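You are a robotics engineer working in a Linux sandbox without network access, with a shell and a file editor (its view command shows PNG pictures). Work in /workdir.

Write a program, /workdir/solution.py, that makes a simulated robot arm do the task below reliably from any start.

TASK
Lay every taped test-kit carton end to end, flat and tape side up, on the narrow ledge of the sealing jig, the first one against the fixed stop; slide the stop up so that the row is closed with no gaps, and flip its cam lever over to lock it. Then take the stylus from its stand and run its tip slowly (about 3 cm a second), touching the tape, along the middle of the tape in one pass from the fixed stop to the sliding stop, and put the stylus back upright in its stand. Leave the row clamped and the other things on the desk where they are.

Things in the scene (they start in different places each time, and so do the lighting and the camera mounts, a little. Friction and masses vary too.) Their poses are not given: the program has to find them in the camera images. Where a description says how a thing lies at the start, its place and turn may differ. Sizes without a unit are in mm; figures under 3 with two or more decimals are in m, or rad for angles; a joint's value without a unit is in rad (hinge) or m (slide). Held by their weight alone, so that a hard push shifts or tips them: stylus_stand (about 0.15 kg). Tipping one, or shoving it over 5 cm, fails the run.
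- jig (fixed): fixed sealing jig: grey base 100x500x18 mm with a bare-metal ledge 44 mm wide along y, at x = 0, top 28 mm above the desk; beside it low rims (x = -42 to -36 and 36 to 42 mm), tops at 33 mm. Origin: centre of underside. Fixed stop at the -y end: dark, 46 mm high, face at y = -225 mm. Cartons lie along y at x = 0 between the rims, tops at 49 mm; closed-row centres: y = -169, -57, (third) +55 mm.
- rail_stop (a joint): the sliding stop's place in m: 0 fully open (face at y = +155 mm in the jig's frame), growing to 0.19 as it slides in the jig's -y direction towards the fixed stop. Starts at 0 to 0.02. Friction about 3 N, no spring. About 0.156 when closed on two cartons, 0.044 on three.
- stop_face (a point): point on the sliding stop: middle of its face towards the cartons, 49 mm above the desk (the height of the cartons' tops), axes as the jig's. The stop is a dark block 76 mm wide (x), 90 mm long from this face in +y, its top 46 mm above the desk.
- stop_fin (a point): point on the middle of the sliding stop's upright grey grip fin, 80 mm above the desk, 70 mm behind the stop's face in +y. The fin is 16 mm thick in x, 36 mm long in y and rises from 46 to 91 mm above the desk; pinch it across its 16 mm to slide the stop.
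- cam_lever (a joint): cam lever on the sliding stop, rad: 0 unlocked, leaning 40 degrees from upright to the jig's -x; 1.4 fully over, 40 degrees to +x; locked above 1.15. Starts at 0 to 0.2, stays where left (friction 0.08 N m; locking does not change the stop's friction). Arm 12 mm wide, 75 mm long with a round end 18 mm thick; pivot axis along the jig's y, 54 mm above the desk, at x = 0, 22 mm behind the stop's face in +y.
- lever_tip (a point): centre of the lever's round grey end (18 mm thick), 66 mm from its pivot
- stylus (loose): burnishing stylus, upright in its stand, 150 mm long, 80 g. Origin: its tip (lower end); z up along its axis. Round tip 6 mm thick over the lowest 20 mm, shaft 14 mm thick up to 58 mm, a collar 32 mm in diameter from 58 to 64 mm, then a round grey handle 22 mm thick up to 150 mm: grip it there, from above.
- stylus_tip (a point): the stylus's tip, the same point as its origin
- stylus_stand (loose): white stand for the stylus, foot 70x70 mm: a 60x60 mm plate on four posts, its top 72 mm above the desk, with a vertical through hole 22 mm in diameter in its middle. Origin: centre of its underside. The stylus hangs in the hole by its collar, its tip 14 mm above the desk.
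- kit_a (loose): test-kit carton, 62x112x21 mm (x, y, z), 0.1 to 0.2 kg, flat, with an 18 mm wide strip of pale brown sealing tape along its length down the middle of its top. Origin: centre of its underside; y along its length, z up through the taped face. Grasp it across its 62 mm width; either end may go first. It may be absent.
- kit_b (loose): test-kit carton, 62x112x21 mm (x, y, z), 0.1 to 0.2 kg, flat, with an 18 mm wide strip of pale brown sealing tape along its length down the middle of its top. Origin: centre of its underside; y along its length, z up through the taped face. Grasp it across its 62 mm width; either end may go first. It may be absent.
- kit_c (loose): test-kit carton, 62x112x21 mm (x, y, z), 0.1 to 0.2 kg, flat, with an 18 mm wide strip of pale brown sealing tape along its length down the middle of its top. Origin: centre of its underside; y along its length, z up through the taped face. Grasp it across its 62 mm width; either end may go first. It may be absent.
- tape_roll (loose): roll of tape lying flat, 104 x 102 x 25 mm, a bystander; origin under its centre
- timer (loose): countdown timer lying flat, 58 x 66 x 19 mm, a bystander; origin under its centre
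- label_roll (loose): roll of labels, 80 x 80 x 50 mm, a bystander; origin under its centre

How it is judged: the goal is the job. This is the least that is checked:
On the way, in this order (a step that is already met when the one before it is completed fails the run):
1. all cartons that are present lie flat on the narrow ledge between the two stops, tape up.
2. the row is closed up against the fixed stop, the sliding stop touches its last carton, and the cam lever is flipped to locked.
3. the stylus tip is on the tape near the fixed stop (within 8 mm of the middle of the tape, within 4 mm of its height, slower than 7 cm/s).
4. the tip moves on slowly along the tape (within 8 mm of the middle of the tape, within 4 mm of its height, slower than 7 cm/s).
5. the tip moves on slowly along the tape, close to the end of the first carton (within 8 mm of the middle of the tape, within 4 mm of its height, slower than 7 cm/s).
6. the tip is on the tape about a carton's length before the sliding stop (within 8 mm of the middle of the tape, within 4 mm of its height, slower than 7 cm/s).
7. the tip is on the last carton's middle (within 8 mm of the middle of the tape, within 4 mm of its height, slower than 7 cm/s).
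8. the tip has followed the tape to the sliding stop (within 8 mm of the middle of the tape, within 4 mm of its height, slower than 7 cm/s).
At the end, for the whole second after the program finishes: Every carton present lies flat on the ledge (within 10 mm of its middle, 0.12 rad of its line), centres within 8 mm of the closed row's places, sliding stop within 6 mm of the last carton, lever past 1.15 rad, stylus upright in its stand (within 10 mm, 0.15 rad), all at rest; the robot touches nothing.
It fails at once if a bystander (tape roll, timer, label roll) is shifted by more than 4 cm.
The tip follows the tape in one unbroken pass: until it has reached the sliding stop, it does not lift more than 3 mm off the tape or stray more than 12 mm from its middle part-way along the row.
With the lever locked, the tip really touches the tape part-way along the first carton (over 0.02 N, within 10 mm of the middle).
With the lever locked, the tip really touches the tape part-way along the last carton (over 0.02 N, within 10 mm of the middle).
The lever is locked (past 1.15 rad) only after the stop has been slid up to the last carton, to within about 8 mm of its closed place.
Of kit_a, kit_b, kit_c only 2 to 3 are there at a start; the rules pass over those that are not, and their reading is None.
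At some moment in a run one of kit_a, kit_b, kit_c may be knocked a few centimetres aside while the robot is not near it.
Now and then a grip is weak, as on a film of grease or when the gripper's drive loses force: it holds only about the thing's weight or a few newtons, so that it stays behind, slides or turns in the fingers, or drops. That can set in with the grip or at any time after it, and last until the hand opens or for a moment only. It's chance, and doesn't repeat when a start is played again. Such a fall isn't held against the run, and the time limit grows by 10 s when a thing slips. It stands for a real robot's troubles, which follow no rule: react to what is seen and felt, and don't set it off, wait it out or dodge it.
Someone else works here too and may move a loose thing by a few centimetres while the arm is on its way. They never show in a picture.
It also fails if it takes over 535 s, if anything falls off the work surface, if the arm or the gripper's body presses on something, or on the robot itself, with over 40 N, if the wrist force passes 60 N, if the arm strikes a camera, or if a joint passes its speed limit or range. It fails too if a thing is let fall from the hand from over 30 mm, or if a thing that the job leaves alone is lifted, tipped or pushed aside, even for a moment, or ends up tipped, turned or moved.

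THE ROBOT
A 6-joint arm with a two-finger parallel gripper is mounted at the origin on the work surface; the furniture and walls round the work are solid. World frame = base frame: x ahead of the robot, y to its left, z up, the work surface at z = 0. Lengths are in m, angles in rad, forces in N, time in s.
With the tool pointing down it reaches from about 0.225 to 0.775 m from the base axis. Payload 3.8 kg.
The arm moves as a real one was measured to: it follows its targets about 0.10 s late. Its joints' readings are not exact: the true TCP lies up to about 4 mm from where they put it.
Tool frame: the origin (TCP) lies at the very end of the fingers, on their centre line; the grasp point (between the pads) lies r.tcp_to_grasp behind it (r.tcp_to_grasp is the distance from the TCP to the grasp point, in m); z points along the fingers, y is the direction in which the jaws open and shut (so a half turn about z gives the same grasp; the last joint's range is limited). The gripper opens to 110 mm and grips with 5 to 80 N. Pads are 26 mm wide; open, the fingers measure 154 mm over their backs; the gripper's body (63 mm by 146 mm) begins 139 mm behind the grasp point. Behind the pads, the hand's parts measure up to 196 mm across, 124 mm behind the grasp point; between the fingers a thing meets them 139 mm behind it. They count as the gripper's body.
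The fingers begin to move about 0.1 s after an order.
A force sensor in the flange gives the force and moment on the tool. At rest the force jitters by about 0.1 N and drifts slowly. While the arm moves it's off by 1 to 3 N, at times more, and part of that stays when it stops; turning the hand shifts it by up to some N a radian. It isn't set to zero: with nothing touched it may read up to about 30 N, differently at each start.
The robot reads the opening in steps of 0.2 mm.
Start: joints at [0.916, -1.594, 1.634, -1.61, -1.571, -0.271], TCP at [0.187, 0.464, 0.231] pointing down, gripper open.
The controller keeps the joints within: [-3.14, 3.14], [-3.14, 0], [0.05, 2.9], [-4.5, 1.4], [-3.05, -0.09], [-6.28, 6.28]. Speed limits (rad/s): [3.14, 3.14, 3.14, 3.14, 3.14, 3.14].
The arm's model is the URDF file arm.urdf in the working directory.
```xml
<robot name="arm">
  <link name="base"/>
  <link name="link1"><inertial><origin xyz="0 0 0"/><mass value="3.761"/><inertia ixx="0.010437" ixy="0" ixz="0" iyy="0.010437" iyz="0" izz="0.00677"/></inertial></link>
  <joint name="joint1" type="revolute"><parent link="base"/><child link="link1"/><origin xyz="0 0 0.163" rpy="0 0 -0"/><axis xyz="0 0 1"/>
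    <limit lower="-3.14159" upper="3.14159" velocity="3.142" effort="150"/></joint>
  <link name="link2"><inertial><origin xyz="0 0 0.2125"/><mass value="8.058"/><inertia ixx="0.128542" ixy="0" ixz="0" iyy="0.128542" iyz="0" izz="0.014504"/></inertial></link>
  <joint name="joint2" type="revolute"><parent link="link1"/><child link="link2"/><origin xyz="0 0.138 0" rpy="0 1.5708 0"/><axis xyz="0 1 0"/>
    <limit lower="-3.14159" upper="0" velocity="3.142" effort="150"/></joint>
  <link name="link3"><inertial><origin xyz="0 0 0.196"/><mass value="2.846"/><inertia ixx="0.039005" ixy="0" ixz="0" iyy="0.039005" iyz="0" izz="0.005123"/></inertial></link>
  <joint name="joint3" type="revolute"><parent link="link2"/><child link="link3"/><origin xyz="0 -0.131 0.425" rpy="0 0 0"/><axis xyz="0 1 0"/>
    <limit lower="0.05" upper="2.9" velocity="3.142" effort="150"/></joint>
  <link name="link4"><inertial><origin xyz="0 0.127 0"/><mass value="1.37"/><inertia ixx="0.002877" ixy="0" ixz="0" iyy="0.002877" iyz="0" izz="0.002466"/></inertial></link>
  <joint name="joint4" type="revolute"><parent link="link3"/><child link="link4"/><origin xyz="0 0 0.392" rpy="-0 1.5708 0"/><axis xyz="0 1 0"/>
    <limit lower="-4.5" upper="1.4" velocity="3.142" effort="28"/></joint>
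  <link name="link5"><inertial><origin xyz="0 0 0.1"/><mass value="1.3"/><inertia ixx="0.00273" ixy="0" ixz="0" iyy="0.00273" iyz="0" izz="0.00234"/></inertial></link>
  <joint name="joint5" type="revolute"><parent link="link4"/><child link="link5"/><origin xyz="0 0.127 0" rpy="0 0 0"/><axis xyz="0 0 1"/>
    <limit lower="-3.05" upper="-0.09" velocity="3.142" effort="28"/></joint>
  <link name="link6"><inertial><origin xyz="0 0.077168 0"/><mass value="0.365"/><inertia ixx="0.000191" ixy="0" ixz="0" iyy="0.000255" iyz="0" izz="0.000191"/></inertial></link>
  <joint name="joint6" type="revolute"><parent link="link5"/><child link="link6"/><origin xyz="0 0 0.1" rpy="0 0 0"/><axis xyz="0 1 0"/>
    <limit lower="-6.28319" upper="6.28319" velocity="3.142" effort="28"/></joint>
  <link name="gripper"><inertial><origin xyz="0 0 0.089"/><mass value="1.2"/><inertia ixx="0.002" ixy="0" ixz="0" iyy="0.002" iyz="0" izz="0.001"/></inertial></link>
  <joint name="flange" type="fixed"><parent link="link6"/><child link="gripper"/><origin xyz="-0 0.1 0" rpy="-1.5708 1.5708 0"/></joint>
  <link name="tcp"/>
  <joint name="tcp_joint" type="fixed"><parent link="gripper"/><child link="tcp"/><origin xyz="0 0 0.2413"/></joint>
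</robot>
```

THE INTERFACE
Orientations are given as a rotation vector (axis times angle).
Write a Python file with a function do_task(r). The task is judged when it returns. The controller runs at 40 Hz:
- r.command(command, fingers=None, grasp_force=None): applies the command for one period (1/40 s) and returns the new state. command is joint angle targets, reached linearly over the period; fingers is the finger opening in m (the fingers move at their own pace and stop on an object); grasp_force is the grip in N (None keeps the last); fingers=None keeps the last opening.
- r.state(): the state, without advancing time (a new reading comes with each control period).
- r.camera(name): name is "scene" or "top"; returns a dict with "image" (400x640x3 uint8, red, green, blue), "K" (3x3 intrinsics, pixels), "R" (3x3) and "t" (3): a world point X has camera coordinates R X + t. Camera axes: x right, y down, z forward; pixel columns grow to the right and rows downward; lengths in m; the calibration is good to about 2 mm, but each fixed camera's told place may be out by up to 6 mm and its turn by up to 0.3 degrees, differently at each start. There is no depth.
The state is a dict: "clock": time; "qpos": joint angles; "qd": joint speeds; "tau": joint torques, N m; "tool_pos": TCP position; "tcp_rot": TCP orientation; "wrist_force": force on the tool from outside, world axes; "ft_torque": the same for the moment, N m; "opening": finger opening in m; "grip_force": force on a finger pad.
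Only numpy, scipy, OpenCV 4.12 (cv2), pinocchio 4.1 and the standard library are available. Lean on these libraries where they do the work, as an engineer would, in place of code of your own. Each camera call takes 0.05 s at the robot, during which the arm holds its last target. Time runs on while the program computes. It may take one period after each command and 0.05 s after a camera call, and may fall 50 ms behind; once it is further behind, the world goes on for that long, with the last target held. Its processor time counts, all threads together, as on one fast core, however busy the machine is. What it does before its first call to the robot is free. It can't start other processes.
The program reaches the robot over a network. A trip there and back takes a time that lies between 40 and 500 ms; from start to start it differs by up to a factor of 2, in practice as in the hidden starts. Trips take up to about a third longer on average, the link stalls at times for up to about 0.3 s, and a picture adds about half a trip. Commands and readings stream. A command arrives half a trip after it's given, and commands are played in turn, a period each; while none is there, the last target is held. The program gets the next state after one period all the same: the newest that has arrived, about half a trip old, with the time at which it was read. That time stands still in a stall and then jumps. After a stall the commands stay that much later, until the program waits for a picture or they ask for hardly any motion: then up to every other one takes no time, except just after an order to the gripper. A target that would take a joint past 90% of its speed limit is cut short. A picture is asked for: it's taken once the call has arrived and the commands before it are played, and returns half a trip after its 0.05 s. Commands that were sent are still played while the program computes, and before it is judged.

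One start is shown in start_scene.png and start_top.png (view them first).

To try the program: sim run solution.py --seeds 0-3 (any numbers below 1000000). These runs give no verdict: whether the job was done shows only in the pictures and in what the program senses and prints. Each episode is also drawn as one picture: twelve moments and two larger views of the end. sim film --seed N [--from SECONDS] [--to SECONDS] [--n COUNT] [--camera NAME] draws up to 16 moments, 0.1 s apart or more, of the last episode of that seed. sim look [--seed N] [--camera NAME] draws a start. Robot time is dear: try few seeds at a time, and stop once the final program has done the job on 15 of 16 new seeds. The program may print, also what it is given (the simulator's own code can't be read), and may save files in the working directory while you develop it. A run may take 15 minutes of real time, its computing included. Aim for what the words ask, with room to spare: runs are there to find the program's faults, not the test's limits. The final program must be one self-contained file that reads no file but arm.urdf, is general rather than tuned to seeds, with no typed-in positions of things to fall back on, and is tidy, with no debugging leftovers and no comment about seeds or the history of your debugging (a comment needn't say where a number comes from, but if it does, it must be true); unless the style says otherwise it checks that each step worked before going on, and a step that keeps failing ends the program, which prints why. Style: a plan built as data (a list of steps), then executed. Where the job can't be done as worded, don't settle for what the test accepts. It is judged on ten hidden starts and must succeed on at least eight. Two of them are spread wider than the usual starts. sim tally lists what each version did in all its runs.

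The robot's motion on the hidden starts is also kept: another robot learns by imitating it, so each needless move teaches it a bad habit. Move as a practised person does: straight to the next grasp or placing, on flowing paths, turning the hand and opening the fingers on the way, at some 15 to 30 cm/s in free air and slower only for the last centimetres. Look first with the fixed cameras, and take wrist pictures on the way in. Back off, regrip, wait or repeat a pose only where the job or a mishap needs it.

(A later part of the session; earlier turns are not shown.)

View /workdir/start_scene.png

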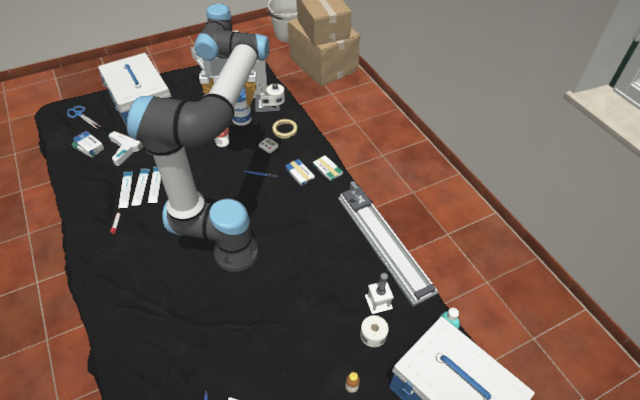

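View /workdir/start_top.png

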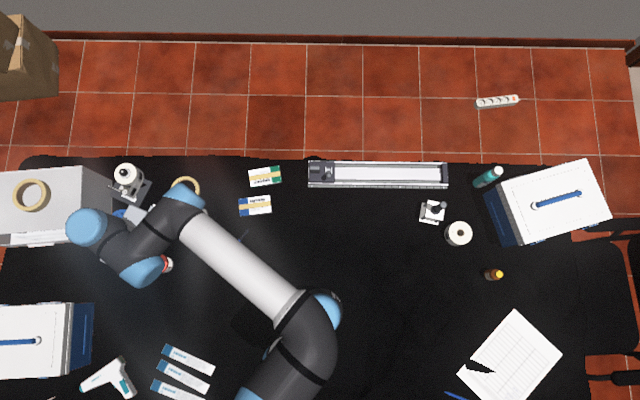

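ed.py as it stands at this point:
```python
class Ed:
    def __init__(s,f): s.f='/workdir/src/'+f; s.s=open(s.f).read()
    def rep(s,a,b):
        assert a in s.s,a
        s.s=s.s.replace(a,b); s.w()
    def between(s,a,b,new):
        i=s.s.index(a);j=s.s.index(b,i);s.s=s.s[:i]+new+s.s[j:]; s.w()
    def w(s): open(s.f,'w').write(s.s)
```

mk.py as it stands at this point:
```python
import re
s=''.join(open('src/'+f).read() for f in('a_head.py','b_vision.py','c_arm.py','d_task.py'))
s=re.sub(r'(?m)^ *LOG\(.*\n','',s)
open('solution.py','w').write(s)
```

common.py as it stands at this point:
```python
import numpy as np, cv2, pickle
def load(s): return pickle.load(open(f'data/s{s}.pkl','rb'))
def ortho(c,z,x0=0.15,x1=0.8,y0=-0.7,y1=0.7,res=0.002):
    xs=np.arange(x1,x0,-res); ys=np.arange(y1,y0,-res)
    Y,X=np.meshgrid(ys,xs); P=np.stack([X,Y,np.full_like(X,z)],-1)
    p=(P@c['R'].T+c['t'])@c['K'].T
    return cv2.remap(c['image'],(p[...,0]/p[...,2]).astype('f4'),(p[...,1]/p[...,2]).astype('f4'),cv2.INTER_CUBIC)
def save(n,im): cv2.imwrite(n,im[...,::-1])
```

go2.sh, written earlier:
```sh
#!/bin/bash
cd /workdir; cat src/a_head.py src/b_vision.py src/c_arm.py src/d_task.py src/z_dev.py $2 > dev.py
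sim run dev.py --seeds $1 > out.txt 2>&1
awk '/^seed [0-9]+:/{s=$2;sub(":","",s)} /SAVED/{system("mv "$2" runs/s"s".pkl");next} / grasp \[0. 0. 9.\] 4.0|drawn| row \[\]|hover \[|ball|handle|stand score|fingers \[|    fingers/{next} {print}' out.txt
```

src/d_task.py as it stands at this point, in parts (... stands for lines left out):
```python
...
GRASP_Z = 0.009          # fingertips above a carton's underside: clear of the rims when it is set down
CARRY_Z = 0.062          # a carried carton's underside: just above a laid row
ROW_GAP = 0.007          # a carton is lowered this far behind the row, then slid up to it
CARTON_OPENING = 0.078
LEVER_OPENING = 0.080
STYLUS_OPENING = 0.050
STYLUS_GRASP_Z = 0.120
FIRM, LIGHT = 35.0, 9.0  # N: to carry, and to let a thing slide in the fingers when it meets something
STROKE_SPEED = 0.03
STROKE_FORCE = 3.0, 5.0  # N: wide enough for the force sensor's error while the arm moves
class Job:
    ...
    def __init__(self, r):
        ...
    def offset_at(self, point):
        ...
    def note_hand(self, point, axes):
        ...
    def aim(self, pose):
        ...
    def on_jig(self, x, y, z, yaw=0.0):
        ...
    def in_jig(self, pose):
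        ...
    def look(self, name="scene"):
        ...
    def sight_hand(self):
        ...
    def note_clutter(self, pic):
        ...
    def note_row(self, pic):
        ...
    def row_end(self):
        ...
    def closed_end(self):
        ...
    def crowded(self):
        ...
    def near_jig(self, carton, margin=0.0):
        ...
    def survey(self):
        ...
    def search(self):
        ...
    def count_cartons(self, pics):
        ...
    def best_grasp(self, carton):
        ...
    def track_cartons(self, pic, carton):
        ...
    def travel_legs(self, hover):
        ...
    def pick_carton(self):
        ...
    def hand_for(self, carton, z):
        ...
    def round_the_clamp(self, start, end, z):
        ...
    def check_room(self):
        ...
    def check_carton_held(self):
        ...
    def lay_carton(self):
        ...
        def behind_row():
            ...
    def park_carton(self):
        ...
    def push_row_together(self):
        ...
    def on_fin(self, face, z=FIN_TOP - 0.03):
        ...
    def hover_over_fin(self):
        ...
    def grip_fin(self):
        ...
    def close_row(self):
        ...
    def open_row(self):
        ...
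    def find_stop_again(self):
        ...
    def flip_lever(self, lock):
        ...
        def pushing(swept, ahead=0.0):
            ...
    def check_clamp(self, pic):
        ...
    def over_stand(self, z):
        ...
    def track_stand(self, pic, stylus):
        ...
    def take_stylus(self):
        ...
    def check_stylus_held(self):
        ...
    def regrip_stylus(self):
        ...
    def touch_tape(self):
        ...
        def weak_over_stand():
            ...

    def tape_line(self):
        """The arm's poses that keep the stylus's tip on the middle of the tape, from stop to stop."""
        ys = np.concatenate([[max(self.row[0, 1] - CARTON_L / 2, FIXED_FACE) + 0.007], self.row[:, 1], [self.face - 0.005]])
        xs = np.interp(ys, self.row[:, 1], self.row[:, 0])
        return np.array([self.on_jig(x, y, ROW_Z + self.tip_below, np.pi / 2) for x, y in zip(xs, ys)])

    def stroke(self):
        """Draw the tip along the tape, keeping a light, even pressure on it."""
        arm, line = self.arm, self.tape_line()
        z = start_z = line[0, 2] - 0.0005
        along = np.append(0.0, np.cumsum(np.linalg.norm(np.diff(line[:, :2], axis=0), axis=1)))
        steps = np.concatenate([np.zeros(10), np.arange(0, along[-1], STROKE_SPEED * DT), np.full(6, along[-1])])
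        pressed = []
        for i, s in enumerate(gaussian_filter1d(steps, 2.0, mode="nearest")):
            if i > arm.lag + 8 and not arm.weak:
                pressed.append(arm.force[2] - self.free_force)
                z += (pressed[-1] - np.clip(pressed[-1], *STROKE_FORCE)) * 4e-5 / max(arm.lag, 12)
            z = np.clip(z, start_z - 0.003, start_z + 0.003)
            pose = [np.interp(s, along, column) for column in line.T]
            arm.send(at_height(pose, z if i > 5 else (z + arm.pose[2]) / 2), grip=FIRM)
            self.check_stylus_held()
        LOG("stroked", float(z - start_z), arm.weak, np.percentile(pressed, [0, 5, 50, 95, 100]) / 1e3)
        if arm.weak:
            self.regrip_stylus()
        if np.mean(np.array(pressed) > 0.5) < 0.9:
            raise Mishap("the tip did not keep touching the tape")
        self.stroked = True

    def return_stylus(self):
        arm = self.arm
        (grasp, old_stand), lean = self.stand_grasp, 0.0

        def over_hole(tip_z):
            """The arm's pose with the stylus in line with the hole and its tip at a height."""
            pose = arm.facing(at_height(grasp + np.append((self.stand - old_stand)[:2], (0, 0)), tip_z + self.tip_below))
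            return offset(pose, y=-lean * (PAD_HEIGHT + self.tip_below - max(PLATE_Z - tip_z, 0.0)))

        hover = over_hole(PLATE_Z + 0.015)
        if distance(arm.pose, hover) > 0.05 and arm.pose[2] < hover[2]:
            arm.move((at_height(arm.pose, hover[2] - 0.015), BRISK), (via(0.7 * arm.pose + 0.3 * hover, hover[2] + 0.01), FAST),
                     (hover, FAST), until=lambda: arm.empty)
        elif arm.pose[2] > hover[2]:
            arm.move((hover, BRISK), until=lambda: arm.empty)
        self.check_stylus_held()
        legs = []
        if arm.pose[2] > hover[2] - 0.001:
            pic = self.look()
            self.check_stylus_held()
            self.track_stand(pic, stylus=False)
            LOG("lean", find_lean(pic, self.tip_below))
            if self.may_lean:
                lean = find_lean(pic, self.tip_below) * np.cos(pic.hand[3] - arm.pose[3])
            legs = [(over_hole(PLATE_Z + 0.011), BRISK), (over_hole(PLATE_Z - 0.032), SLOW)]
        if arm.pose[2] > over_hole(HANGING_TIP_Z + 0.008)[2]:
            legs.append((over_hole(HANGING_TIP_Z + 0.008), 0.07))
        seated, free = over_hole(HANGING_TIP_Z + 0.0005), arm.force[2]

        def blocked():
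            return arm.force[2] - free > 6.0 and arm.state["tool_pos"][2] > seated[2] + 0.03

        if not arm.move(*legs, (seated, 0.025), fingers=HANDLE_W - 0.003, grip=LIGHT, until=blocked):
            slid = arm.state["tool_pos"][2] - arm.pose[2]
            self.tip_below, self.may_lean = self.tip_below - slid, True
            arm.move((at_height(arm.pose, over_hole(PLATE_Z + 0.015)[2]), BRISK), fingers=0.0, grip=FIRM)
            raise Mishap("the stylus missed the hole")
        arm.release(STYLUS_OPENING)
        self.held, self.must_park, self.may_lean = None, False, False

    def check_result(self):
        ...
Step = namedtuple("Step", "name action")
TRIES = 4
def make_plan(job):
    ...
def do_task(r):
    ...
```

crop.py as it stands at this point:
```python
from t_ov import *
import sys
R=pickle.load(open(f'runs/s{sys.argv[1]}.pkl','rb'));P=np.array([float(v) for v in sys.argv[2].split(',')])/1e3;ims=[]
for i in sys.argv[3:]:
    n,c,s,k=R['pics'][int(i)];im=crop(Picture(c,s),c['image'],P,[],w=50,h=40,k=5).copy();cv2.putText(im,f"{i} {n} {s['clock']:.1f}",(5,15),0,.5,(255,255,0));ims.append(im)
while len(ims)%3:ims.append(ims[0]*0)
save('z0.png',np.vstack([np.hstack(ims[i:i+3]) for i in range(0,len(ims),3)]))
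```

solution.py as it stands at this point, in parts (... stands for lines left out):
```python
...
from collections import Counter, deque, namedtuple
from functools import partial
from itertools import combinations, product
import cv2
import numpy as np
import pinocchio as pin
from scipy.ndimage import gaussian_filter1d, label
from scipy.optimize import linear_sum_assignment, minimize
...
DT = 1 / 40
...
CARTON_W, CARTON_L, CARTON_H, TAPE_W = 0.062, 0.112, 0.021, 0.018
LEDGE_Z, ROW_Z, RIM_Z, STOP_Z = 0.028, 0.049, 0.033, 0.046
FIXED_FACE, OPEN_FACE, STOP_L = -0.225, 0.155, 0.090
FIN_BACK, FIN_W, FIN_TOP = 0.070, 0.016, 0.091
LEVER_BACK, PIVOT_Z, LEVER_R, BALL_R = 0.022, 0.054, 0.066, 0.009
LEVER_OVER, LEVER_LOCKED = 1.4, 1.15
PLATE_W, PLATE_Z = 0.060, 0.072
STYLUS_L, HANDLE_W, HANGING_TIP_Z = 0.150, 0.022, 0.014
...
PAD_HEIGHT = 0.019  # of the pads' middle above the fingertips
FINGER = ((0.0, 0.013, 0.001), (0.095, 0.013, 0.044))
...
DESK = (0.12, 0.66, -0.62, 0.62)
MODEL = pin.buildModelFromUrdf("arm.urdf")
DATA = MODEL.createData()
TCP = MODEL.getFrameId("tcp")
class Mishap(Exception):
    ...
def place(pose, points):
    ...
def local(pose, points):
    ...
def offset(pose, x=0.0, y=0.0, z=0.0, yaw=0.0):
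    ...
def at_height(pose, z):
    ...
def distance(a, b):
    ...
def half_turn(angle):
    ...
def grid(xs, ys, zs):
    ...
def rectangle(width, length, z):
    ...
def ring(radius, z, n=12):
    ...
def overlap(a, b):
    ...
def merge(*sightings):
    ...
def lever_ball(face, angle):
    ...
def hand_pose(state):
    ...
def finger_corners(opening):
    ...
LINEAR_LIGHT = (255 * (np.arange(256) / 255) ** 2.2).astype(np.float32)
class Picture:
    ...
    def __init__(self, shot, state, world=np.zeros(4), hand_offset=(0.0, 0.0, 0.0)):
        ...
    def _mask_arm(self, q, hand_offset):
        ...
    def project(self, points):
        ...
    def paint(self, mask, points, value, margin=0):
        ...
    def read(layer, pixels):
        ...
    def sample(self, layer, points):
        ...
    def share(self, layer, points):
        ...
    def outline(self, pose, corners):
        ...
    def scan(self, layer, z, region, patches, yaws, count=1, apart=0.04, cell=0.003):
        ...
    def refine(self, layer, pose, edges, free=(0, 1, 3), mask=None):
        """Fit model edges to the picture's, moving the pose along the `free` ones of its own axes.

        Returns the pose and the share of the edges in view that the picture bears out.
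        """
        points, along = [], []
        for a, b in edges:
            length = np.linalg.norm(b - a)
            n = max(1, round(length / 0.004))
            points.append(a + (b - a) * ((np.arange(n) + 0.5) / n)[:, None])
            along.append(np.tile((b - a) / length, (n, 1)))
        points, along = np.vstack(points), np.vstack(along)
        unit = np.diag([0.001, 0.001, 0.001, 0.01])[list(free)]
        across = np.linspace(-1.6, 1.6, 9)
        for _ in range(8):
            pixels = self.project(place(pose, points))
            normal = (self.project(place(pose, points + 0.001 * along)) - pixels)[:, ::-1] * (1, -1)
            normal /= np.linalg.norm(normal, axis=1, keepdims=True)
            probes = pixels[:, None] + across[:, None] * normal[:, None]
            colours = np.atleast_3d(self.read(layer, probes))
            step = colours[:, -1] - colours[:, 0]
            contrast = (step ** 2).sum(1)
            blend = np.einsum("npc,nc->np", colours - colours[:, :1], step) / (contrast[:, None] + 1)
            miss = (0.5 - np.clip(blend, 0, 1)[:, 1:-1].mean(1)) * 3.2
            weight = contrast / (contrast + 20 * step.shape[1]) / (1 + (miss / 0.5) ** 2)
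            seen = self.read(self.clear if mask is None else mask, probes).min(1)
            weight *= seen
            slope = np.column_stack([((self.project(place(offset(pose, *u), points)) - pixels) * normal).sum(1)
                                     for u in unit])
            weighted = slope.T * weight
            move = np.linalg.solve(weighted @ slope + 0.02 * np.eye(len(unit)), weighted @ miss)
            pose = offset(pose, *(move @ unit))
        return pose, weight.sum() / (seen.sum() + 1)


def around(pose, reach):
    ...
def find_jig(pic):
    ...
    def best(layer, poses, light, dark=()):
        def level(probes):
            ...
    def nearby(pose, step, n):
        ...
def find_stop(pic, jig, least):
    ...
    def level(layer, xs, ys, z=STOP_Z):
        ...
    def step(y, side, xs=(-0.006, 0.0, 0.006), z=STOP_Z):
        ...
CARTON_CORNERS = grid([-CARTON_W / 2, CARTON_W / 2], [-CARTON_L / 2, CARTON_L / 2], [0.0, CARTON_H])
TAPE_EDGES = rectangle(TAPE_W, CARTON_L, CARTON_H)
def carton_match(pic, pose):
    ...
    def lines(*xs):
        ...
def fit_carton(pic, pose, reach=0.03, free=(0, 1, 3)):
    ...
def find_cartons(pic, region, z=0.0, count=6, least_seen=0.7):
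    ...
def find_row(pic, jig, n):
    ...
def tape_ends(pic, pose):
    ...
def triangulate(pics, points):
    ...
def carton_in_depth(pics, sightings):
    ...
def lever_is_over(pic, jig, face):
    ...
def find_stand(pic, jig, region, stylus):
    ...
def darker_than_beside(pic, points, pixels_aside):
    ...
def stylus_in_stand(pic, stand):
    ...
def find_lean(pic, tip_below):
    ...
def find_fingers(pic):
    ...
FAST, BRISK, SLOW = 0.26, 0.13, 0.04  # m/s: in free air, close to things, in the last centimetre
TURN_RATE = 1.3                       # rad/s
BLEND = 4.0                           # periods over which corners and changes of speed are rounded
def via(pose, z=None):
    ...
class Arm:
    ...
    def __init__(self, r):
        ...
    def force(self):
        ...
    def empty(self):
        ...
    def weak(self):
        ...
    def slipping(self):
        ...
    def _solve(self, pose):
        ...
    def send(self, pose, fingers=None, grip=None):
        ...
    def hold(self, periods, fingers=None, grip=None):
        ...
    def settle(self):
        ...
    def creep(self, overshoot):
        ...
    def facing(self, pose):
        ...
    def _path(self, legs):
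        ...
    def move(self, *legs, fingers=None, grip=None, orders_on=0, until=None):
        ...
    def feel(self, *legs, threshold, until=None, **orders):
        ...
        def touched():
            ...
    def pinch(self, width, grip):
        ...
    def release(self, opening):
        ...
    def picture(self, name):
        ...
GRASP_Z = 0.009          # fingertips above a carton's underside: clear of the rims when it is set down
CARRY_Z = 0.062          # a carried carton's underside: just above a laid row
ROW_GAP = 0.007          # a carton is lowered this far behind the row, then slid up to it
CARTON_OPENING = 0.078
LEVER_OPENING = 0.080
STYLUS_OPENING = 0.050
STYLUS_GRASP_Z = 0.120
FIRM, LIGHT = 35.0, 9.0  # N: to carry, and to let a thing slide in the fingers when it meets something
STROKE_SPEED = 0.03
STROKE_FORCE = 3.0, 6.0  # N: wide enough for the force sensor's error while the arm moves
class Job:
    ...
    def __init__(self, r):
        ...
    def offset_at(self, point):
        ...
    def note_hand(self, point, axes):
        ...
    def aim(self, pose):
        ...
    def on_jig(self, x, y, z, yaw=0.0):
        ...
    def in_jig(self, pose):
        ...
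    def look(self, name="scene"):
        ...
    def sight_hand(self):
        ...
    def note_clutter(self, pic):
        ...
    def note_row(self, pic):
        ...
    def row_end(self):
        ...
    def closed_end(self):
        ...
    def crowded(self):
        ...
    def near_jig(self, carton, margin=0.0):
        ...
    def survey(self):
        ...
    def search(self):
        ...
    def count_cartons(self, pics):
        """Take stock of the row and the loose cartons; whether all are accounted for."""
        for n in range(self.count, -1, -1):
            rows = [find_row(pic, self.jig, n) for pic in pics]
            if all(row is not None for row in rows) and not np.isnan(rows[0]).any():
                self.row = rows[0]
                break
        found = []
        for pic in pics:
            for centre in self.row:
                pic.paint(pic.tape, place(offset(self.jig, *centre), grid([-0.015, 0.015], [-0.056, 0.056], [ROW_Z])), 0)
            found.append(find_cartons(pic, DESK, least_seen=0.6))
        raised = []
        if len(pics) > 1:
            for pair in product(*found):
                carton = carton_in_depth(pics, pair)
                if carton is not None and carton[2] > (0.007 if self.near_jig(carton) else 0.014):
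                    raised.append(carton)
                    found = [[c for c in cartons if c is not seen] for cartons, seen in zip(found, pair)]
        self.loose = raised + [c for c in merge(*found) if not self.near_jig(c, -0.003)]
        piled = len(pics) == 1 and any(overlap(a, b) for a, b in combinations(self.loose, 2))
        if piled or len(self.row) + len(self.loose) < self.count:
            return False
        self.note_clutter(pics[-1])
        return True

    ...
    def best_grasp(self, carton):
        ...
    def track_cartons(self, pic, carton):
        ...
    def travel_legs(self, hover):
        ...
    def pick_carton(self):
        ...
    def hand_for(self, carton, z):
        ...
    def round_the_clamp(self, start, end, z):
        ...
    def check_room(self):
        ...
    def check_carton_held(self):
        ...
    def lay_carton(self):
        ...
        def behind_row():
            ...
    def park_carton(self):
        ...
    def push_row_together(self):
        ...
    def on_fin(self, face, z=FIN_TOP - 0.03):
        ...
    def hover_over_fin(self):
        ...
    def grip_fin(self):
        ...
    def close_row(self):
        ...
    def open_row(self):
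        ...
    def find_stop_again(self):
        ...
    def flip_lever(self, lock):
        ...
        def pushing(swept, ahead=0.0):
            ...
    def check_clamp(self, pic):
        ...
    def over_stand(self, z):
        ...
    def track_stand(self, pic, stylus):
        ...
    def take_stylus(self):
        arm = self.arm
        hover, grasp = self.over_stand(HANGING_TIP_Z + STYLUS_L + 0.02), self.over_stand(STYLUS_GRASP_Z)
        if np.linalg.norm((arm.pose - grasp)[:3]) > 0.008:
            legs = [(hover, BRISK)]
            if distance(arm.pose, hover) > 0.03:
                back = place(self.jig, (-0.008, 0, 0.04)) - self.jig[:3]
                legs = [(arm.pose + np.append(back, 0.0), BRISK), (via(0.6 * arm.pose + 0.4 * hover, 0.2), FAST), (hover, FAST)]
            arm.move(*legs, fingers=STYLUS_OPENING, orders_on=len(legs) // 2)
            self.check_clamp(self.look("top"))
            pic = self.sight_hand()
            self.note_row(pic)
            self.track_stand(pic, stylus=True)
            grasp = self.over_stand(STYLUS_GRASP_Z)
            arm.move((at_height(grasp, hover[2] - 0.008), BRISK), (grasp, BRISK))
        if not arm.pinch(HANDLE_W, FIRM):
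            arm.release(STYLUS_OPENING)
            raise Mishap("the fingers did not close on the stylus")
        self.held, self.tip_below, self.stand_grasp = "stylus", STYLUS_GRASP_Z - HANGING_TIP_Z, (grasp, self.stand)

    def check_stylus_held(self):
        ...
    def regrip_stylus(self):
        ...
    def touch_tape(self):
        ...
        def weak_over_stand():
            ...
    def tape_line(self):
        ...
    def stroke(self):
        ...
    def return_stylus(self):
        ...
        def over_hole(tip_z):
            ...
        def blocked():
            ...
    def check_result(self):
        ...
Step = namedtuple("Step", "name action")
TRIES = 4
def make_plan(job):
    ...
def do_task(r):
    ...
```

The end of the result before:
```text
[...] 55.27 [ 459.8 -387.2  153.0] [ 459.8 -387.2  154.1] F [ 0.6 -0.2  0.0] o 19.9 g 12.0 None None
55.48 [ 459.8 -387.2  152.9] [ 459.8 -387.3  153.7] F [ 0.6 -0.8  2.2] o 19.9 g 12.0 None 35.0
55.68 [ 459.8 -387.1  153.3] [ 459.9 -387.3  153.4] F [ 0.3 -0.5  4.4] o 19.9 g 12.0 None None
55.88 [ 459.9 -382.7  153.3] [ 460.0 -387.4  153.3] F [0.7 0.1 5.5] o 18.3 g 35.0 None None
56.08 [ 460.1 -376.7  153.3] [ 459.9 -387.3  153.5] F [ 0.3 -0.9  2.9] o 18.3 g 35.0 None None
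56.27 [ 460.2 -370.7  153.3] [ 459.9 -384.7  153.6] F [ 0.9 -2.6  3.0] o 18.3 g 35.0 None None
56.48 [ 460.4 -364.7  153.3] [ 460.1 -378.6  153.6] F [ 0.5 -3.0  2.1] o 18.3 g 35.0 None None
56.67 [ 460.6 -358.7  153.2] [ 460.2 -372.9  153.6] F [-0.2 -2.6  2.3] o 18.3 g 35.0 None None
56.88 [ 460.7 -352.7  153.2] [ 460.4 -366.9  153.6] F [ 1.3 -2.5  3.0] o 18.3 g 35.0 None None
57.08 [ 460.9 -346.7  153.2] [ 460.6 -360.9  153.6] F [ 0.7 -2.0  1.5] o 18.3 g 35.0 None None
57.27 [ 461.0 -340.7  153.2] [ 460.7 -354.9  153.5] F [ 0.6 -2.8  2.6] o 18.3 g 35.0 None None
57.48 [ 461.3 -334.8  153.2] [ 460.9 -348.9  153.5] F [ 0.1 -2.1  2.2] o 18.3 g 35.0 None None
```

```bash
cd /workdir; python3 - <<'E'
from ed import Ed
e=Ed('d_task.py')
e.between('''    def stroke(self):''','''    def return_stylus''','''    def stroke(self):
        """Draw the tip along the tape at a light, even pressure; should it lose touch, pause and press down."""
        arm, line = self.arm, self.tape_line()
        along = np.append(0.0, np.cumsum(np.linalg.norm(np.diff(line[:, :2], axis=0), axis=1)))
        z = start_z = line[0, 2] - 0.0007
        arm.move((at_height(line[0], z), SLOW), grip=FIRM)
        s = speed = 0.0
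        P=[]
        while s < along[-1] - 0.0003:
            pressure = np.mean(STROKE_FORCE) if arm.weak else arm.force[2] - self.free_force
            P.append(pressure)
            if pressure > 0.7:
                goal = min(STROKE_SPEED, 5 * (along[-1] - s))
                z += (pressure - np.clip(pressure, *STROKE_FORCE)) * arm.creep(4e-5) * DT
            else:
                goal = 0.0
                z -= arm.creep(0.0005) * DT
            if abs(z - start_z) > 0.005:
                raise Mishap("the tip did not keep touching the tape")
            speed += 0.3 * (goal - speed)
            s += speed * DT
            arm.send(at_height([np.interp(s, along, column) for column in line.T], z))
            self.check_stylus_held()
        LOG("stroked", float(z - start_z), arm.weak, np.percentile(P, [0, 5, 50, 95, 100]) / 1e3, int((np.array(P)<.7).sum()))
        if arm.weak:
            self.regrip_stylus()
        self.stroked = True

''')
E
sed -i 's/^s=re.sub(\(.*\)$/s=re.sub(\1\ns=re.sub(r"(?m)^ *P(=|\\.append).*\\n","",s)/' mk.py; cat mk.py; sed -n '/def touch_tape/,/def tape_line/p' src/d_task.py
```

```text
import re
s=''.join(open('src/'+f).read() for f in('a_head.py','b_vision.py','c_arm.py','d_task.py'))
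s=re.sub(r'(?m)^ *LOG\(.*\n','',s)
s=re.sub(r"(?m)^ *P(=|\.append).*\n","",s)
open('solution.py','w').write(s)
    def touch_tape(self):
        """Carry the stylus to the start of the tape and set its tip down on it."""
        arm = self.arm
        z = ROW_Z + self.tip_below
        first = self.tape_line()[0]
        legs, start = [], arm.pose
        if distance(start, first) > 0.03:
            lift = at_height(start, PLATE_Z + STYLUS_L + 0.004)  # clear of the stand however far the stylus has slid
            legs = [(lift, 0.17), (via(0.55 * lift + 0.45 * first, lift[2] - 0.004), FAST), (at_height(first, z + 0.02), FAST)]

        def weak_over_stand():
            return bool(legs) and arm.weak and distance(arm.pose, start) < 0.015

        hit = arm.feel(*legs, (at_height(first, z + 0.0025), SLOW), (at_height(first, z - 0.005), arm.creep(0.0014)),
                       threshold=2.0, grip=LIGHT + 3, orders_on=len(legs), until=lambda: arm.empty or weak_over_stand())
        LOG("touch", first, hit, arm.pose, arm.weak)
        self.check_stylus_held()
        if distance(arm.pose, first) > 0.03:
            self.must_park = True
            raise Mishap("the grip on the stylus has gone weak")
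        if arm.weak:
            self.tip_below = arm.pose[2] - ROW_Z
            self.regrip_stylus()
            raise Mishap("the grip on the stylus went weak")
        if hit is None:
            self.tip_below -= 0.005
            raise Mishap("the stylus did not meet the tape")
        self.tip_below, self.free_force = hit[2] - ROW_Z, arm.usual_force[2]

    def tape_line(self):
```

```bash
cd /workdir; python3 - <<'E'
from ed import Ed
e=Ed('d_task.py')
e.rep('''        arm.move((at_height(line[0], z), SLOW), grip=FIRM)
''','''        for _ in range(8):
            arm.send(at_height(line[0], (z + arm.pose[2]) / 2), grip=FIRM)
''')
e.between('''        legs, start = [], arm.pose
        if distance(start, first) > 0.03:''','''        LOG("touch"''','''        carry, start = [], arm.pose
        if distance(start, first) > 0.03:
            lift = at_height(start, PLATE_Z + STYLUS_L + 0.004)  # clear of the stand however far the stylus has slid
            carry = [(lift, 0.17), (via(0.55 * lift + 0.45 * first, lift[2] - 0.004), FAST),
                     (at_height(first, z + 0.02), FAST)]

        def losing_it():
            return arm.empty or (bool(carry) and arm.weak and distance(arm.pose, start) < 0.015)

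        landing = (at_height(first, z + 0.0025), SLOW), (at_height(first, z - 0.005), arm.creep(0.0014))
        hit = arm.feel(*carry, *landing, threshold=2.0, grip=LIGHT + 3, orders_on=2 if carry else 0, until=losing_it)
''')
E
python3 mk.py; awk 'length>120{print FNR": "$0}' solution.py
```

```text
809:                 pic.paint(pic.tape, place(offset(self.jig, *centre), grid([-0.015, 0.015], [-0.056, 0.056], [ROW_Z])), 0)
842:         seen = [c for c in find_cartons(pic, around(carton, 0.2), count=5, least_seen=0.4) if not self.near_jig(c, -0.01)]
1115:                 legs = [(arm.pose + np.append(back, 0.0), BRISK), (via(0.6 * arm.pose + 0.4 * hover, 0.2), FAST), (hover, FAST)]
1171:         ys = np.concatenate([[max(self.row[0, 1] - CARTON_L / 2, FIXED_FACE) + 0.007], self.row[:, 1], [self.face - 0.005]])
1207:             pose = arm.facing(at_height(grasp + np.append((self.stand - old_stand)[:2], (0, 0)), tip_z + self.tip_below))
1212:             arm.move((at_height(arm.pose, hover[2] - 0.015), BRISK), (via(0.7 * arm.pose + 0.3 * hover, hover[2] + 0.01), FAST),
```

```bash
cd /workdir; python3 - <<'E'
from ed import Ed
e=Ed('d_task.py')
e.rep('''                pic.paint(pic.tape, place(offset(self.jig, *centre), grid([-0.015, 0.015], [-0.056, 0.056], [ROW_Z])), 0)
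''','''                pic.paint(pic.tape, place(offset(self.jig, *centre), rectangle(0.03, CARTON_L, ROW_Z)[:2]).reshape(-1, 3), 0)
''')
e.rep('''        found = []
        for pic in pics:
            for centre in self.row:
                pic.paint(pic.tape, place(offset(self.jig, *centre), rectangle(0.03, CARTON_L, ROW_Z)[:2]).reshape(-1, 3), 0)
''','''        found, tape = [], grid([-0.015, 0.015], [-CARTON_L / 2, CARTON_L / 2], [ROW_Z])
        for pic in pics:
            for centre in self.row:
                pic.paint(pic.tape, place(offset(self.jig, *centre), tape), 0)
''')
e.rep('''        seen = [c for c in find_cartons(pic, around(carton, 0.2), count=5, least_seen=0.4) if not self.near_jig(c, -0.01)]
''','''        seen = find_cartons(pic, around(carton, 0.2), count=5, least_seen=0.4)
        seen = [c for c in seen if not self.near_jig(c, -0.01)]
''')
e.rep('''                back = place(self.jig, (-0.008, 0, 0.04)) - self.jig[:3]
                legs = [(arm.pose + np.append(back, 0.0), BRISK), (via(0.6 * arm.pose + 0.4 * hover, 0.2), FAST), (hover, FAST)]
''','''                off_lever = arm.pose + offset(self.jig, x=-0.008, z=0.04) - self.jig
                legs = [(off_lever, BRISK), (via(0.6 * arm.pose + 0.4 * hover, 0.2), FAST), (hover, FAST)]
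''')
e.rep('''        ys = np.concatenate([[max(self.row[0, 1] - CARTON_L / 2, FIXED_FACE) + 0.007], self.row[:, 1], [self.face - 0.005]])
''','''        ys = [max(self.row[0, 1] - CARTON_L / 2, FIXED_FACE) + 0.007, *self.row[:, 1], self.face - 0.005]
''')
e.rep('''            pose = arm.facing(at_height(grasp + np.append((self.stand - old_stand)[:2], (0, 0)), tip_z + self.tip_below))
''','''            moved = np.append((self.stand - old_stand)[:2], (0, 0))
            pose = arm.facing(at_height(grasp + moved, tip_z + self.tip_below))
''')
e.rep('''            arm.move((at_height(arm.pose, hover[2] - 0.015), BRISK), (via(0.7 * arm.pose + 0.3 * hover, hover[2] + 0.01), FAST),
                     (hover, FAST), until=lambda: arm.empty)
''','''            lift, crest = at_height(arm.pose, hover[2] - 0.015), via(0.7 * arm.pose + 0.3 * hover, hover[2] + 0.01)
            arm.move((lift, BRISK), (crest, FAST), (hover, FAST), until=lambda: arm.empty)
''')
E
python3 mk.py; awk 'length>120{print FNR": "$0}' solution.py; ./go2.sh 37-42 | grep -v "row \[\|held\|stand \["
cat > sp.py <<'E'
from common import *
import sys
R=pickle.load(open(f'runs/s{sys.argv[1]}.pkl','rb'))
t=np.array([l[3]['clock'] for l in R['log']]);p=np.array([l[3]['tool_pos'] for l in R['log']]);o=np.array([l[3]['opening'] for l in R['log']])
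T=np.arange(t[0],t[-1],.05);P=np.column_stack([np.interp(T,t,c) for c in p.T]);from scipy.ndimage import gaussian_filter1d as g
v=np.linalg.norm(np.gradient(g(P,1,axis=0),.05,axis=0),axis=1)
im=np.full((700,1600,3),255,np.uint8);X=(T/T[-1]*1590).astype(int)
for y in(0,.1,.2,.3):cv2.line(im,(0,int(340-y*1000)),(1600,int(340-y*1000)),(200,200,200))
cv2.polylines(im,[np.column_stack([X,340-v*1000]).astype(np.int32)],False,(255,0,0))
cv2.polylines(im,[np.column_stack([X,690-P[:,2]*1400]).astype(np.int32)],False,(0,0,255))
cv2.polylines(im,[np.column_stack([X,690-np.interp(T,t,o)*1400]).astype(np.int32)],False,(0,150,0))
for s in range(0,int(T[-1]),5):cv2.putText(im,str(s),(int(s/T[-1]*1590),360),0,.4,(0,0,0))
save('z0.png',im)
E
python3 sp.py 37
```

View /workdir/z0.png

```text
seed 37: ran (62.18 s, 0.67 s of it while the program computed)
  peaks (forces smoothed over 0.04 s; joint_speed as a share of its limit): {'wrist_N': 20.06, 'joint_speed': 0.3}
  printed:
       0.6 survey [ 481.8 -171.4    0.    32.2] 144.0 [ 332.3 -267.8    0.  1303.3] [ 440.8  356.     0.  1083.2] [ 425.7  231.     0.  1443.7]
      33.1 stop [476.7 -94.3  61.   32.2] [477.  -93.8  61.   32.2] [476.9 -99.   61.   32.2] False
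      36.8 lever [ 552.2 -139.9   96.5   32.2] [ 554.4 -139.8  101.8   32.2] [ 561.2 -139.6  102.3   32.2]
      38.9 clamp -0.0 -1.0 True
      45.9 touch [  487.2  -382.7   155.  -1538.6] [  487.3  -382.7   154.6 -1538.6] [  487.2  -382.7   153.1 -1538.6] False
      53.4 stroked -0.1 False [1.9 2.2 2.8 4.4 7.4] 0
      54.9 lean 0.0
      59.9 clamp -0.0 -1.0 True
    The row is clamped and burnished, and the stylus is back in its stand.
seed 38: ran (72.18 s, 0.61 s of it while the program computed)
  peaks (forces smoothed over 0.04 s; joint_speed as a share of its limit): {'wrist_N': 20.45, 'joint_speed': 0.59}; upsets: ['kit_a was moved 34 mm at 2.5 s']
  printed:
       0.5 survey [ 473.3 -199.     0.    22. ] 135.0 [ 343.5 -295.6    0.    -1.9] [ 420.3  146.4    0.  1920.2] [356.2 257.4   0.  726.7] [ 439.5  368.     0.  1534.1]
      40.1 stop [ 470.5   -7.4   61.  3163.6] [ 471.    -7.7   61.  3163.6] [ 470.7  -12.9   61.  3163.6] False
      43.6 lever [ 545.4  -53.9   96.5 3163.6] [ 548.6  -53.8  101.8 3163.6] [ 555.4  -53.7  102.3 3163.6]
      45.7 clamp 111.0 111.0 True
      52.2 touch [ 481.4 -406.7  155.  4734.4] [ 481.4 -406.8  154.5 4734.4] [ 481.4 -406.7  153.  4734.4] False
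      63.4 stroked -0.1 False [2.  2.4 3.  3.9 7.5] 0
      65.1 lean -10.0
      70.0 clamp 111.0 111.0 True
    The row is clamped and burnished, and the stylus is back in its stand.
seed 39: ran (61.48 s, 0.68 s of it while the program computed)
  peaks (forces smoothed over 0.04 s; joint_speed as a share of its limit): {'wrist_N': 19.21, 'joint_speed': 0.46}
  printed:
       0.5 survey [ 485.7 -177.9    0.   -31.7] 140.0 [ 365.3 -244.3    0.  1388.3] [ 377.2  386.9    0.  1370.9] [357.8 269.3   0.  745.7]
      32.2 stop [ 477.3 -101.7   61.   -31.7] [ 477.7 -101.    61.   -31.7] [ 477.2 -107.    61.   -31.7] False
      35.7 lever [ 549.6 -152.1   96.5  -31.7] [ 552.2 -152.1  101.8  -31.7] [ 560.1 -152.4  102.3  -31.7]
      37.8 clamp -0.0 -1.0 True
      41.0 touch [  469.8  -390.6   155.  -1602.5] None [  355.8  -239.1   133.2 -1602.5] True
    41.0 s, set the tip on the tape: the grip on the stylus has gone weak
      45.9 touch [  469.8  -390.6   155.  -1602.5] [  469.9  -390.6   155.1 -1602.5] [  469.8  -390.6   153.6 -1602.5] False
      53.4 stroked -0.0 False [2.3 2.6 3.1 4.2 7.8] 0
      54.7 lean 0.0
      59.4 clamp -0.0 -1.0 True
    The row is clamped and burnished, and the stylus is back in its stand.
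seed 40: ran (94.62 s, 0.74 s of it while the program computed)
  peaks (forces smoothed over 0.04 s; joint_speed as a share of its limit): {'wrist_N': 28.78, 'joint_speed': 0.27}; upsets: ['kit_b knocked at 36.1 s']
  printed:
       0.6 survey [ 486.9 -152.1    0.   -71.3] 138.0 [ 309.  -360.5    0.  1479.1] [350.1 433.3   0.  910.6] [ 443.   317.1    0.  2777.4] [ 396.4  206.8    0.  1238.3]
    19.7 s, lay carton 2: the grip on the carton has gone weak
    29.3 s, lay carton 2: the grip on the carton has gone weak
      59.9 stop [492.5  15.9  61.  -71.3] [491.9  13.5  60.9 -71.3] [491.9   8.4  61.  -71.3] False
      63.9 lever [562.3 -37.7  96.5 -71.3] [564.5 -37.8 101.8 -71.3] [571.3 -38.4 102.3 -71.3]
      66.4 clamp 110.0 111.0 True
      73.7 touch [  465.1  -380.1   155.  -1642.1] [  465.2  -380.1   154.7 -1642.1] [  465.1  -380.1   153.2 -1642.1] False
      84.8 stroked 0.0 False [2.2 2.6 3.3 4.6 8.5] 0
      87.0 lean -10.0
      92.2 clamp 110.0 111.0 True
    The row is clamped and burnished, and the stylus is back in its stand.
seed 41: ran (77.34 s, 0.77 s of it while the program computed)
  peaks (forces smoothed over 0.04 s; joint_speed as a share of its limit): {'wrist_N': 21.53, 'joint_speed': 0.49}; upsets: ['kit_a was moved 15 mm at 2.4 s']
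  printed:
       0.5 survey [ 486.2 -162.3    0.    51.4] 136.0 [ 275.7 -346.4    0.    64. ] [ 393.6  175.7    0.  1055.7] [ 317.1  368.2    0.  2954.2] [ 435.3  324.5    0.  1206.3]
    17.7 s, lay carton 2: the grip on the carton has gone weak
      45.1 stop [ 473.8   21.9   61.  3193. ] [ 474.    20.8   61.  3193. ] [ 474.2   15.4   61.  3193. ] False
      48.5 lever [ 549.8  -22.7   96.5 3193. ] [ 552.8  -22.4  101.8 3193. ] [ 559.7  -22.2  102.3 3193. ]
      51.1 clamp 111.0 111.0 True
      57.3 touch [ 495.3 -376.6  155.  4763.8] [ 495.3 -376.6  154.6 4763.8] [ 495.3 -376.6  153.1 4763.8] False
      68.5 stroked -0.1 False [2.2 2.5 3.1 3.8 7.6] 0
      70.6 lean -10.0
      75.3 clamp 111.0 111.0 True
    The row is clamped and burnished, and the stylus is back in its stand.
seed 42: ran (72.27 s, 0.67 s of it while the program computed)
  peaks (forces smoothed over 0.04 s; joint_speed as a share of its limit): {'wrist_N': 19.75, 'joint_speed': 0.57}; upsets: ['kit_a knocked at 36.6 s']
  printed:
       0.5 survey [ 480.6 -185.4    0.    33. ] 151.0 [ 348.2 -301.5    0.   164.5] [444.1 371.5   0.  172.2] [356.4 289.5   0.  -13.1] [ 459.7  191.6    0.  3086.4]
      40.6 stop [ 474.4    3.4   61.  3174.6] [ 474.4    4.3   61.  3174.6] [ 474.5   -1.2   61.  3174.6] False
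      44.0 lever [ 549.5  -42.1   96.5 3174.6] [ 551.6  -42.   101.8 3174.6] [ 559.7  -41.7  102.3 3174.6]
      46.2 clamp 112.0 111.0 True
      52.6 touch [ 488.7 -394.1  155.  4745.4] [ 488.7 -394.1  154.5 4745.4] [ 488.7 -394.1  152.6 4745.4] False
      63.7 stroked -0.1 False [1.5 2.2 2.8 3.9 9.7] 0
      65.5 lean -10.0
      70.2 clamp 112.0 111.0 True
    The row is clamped and burnished, and the stylus is back in its stand.
6 run
```

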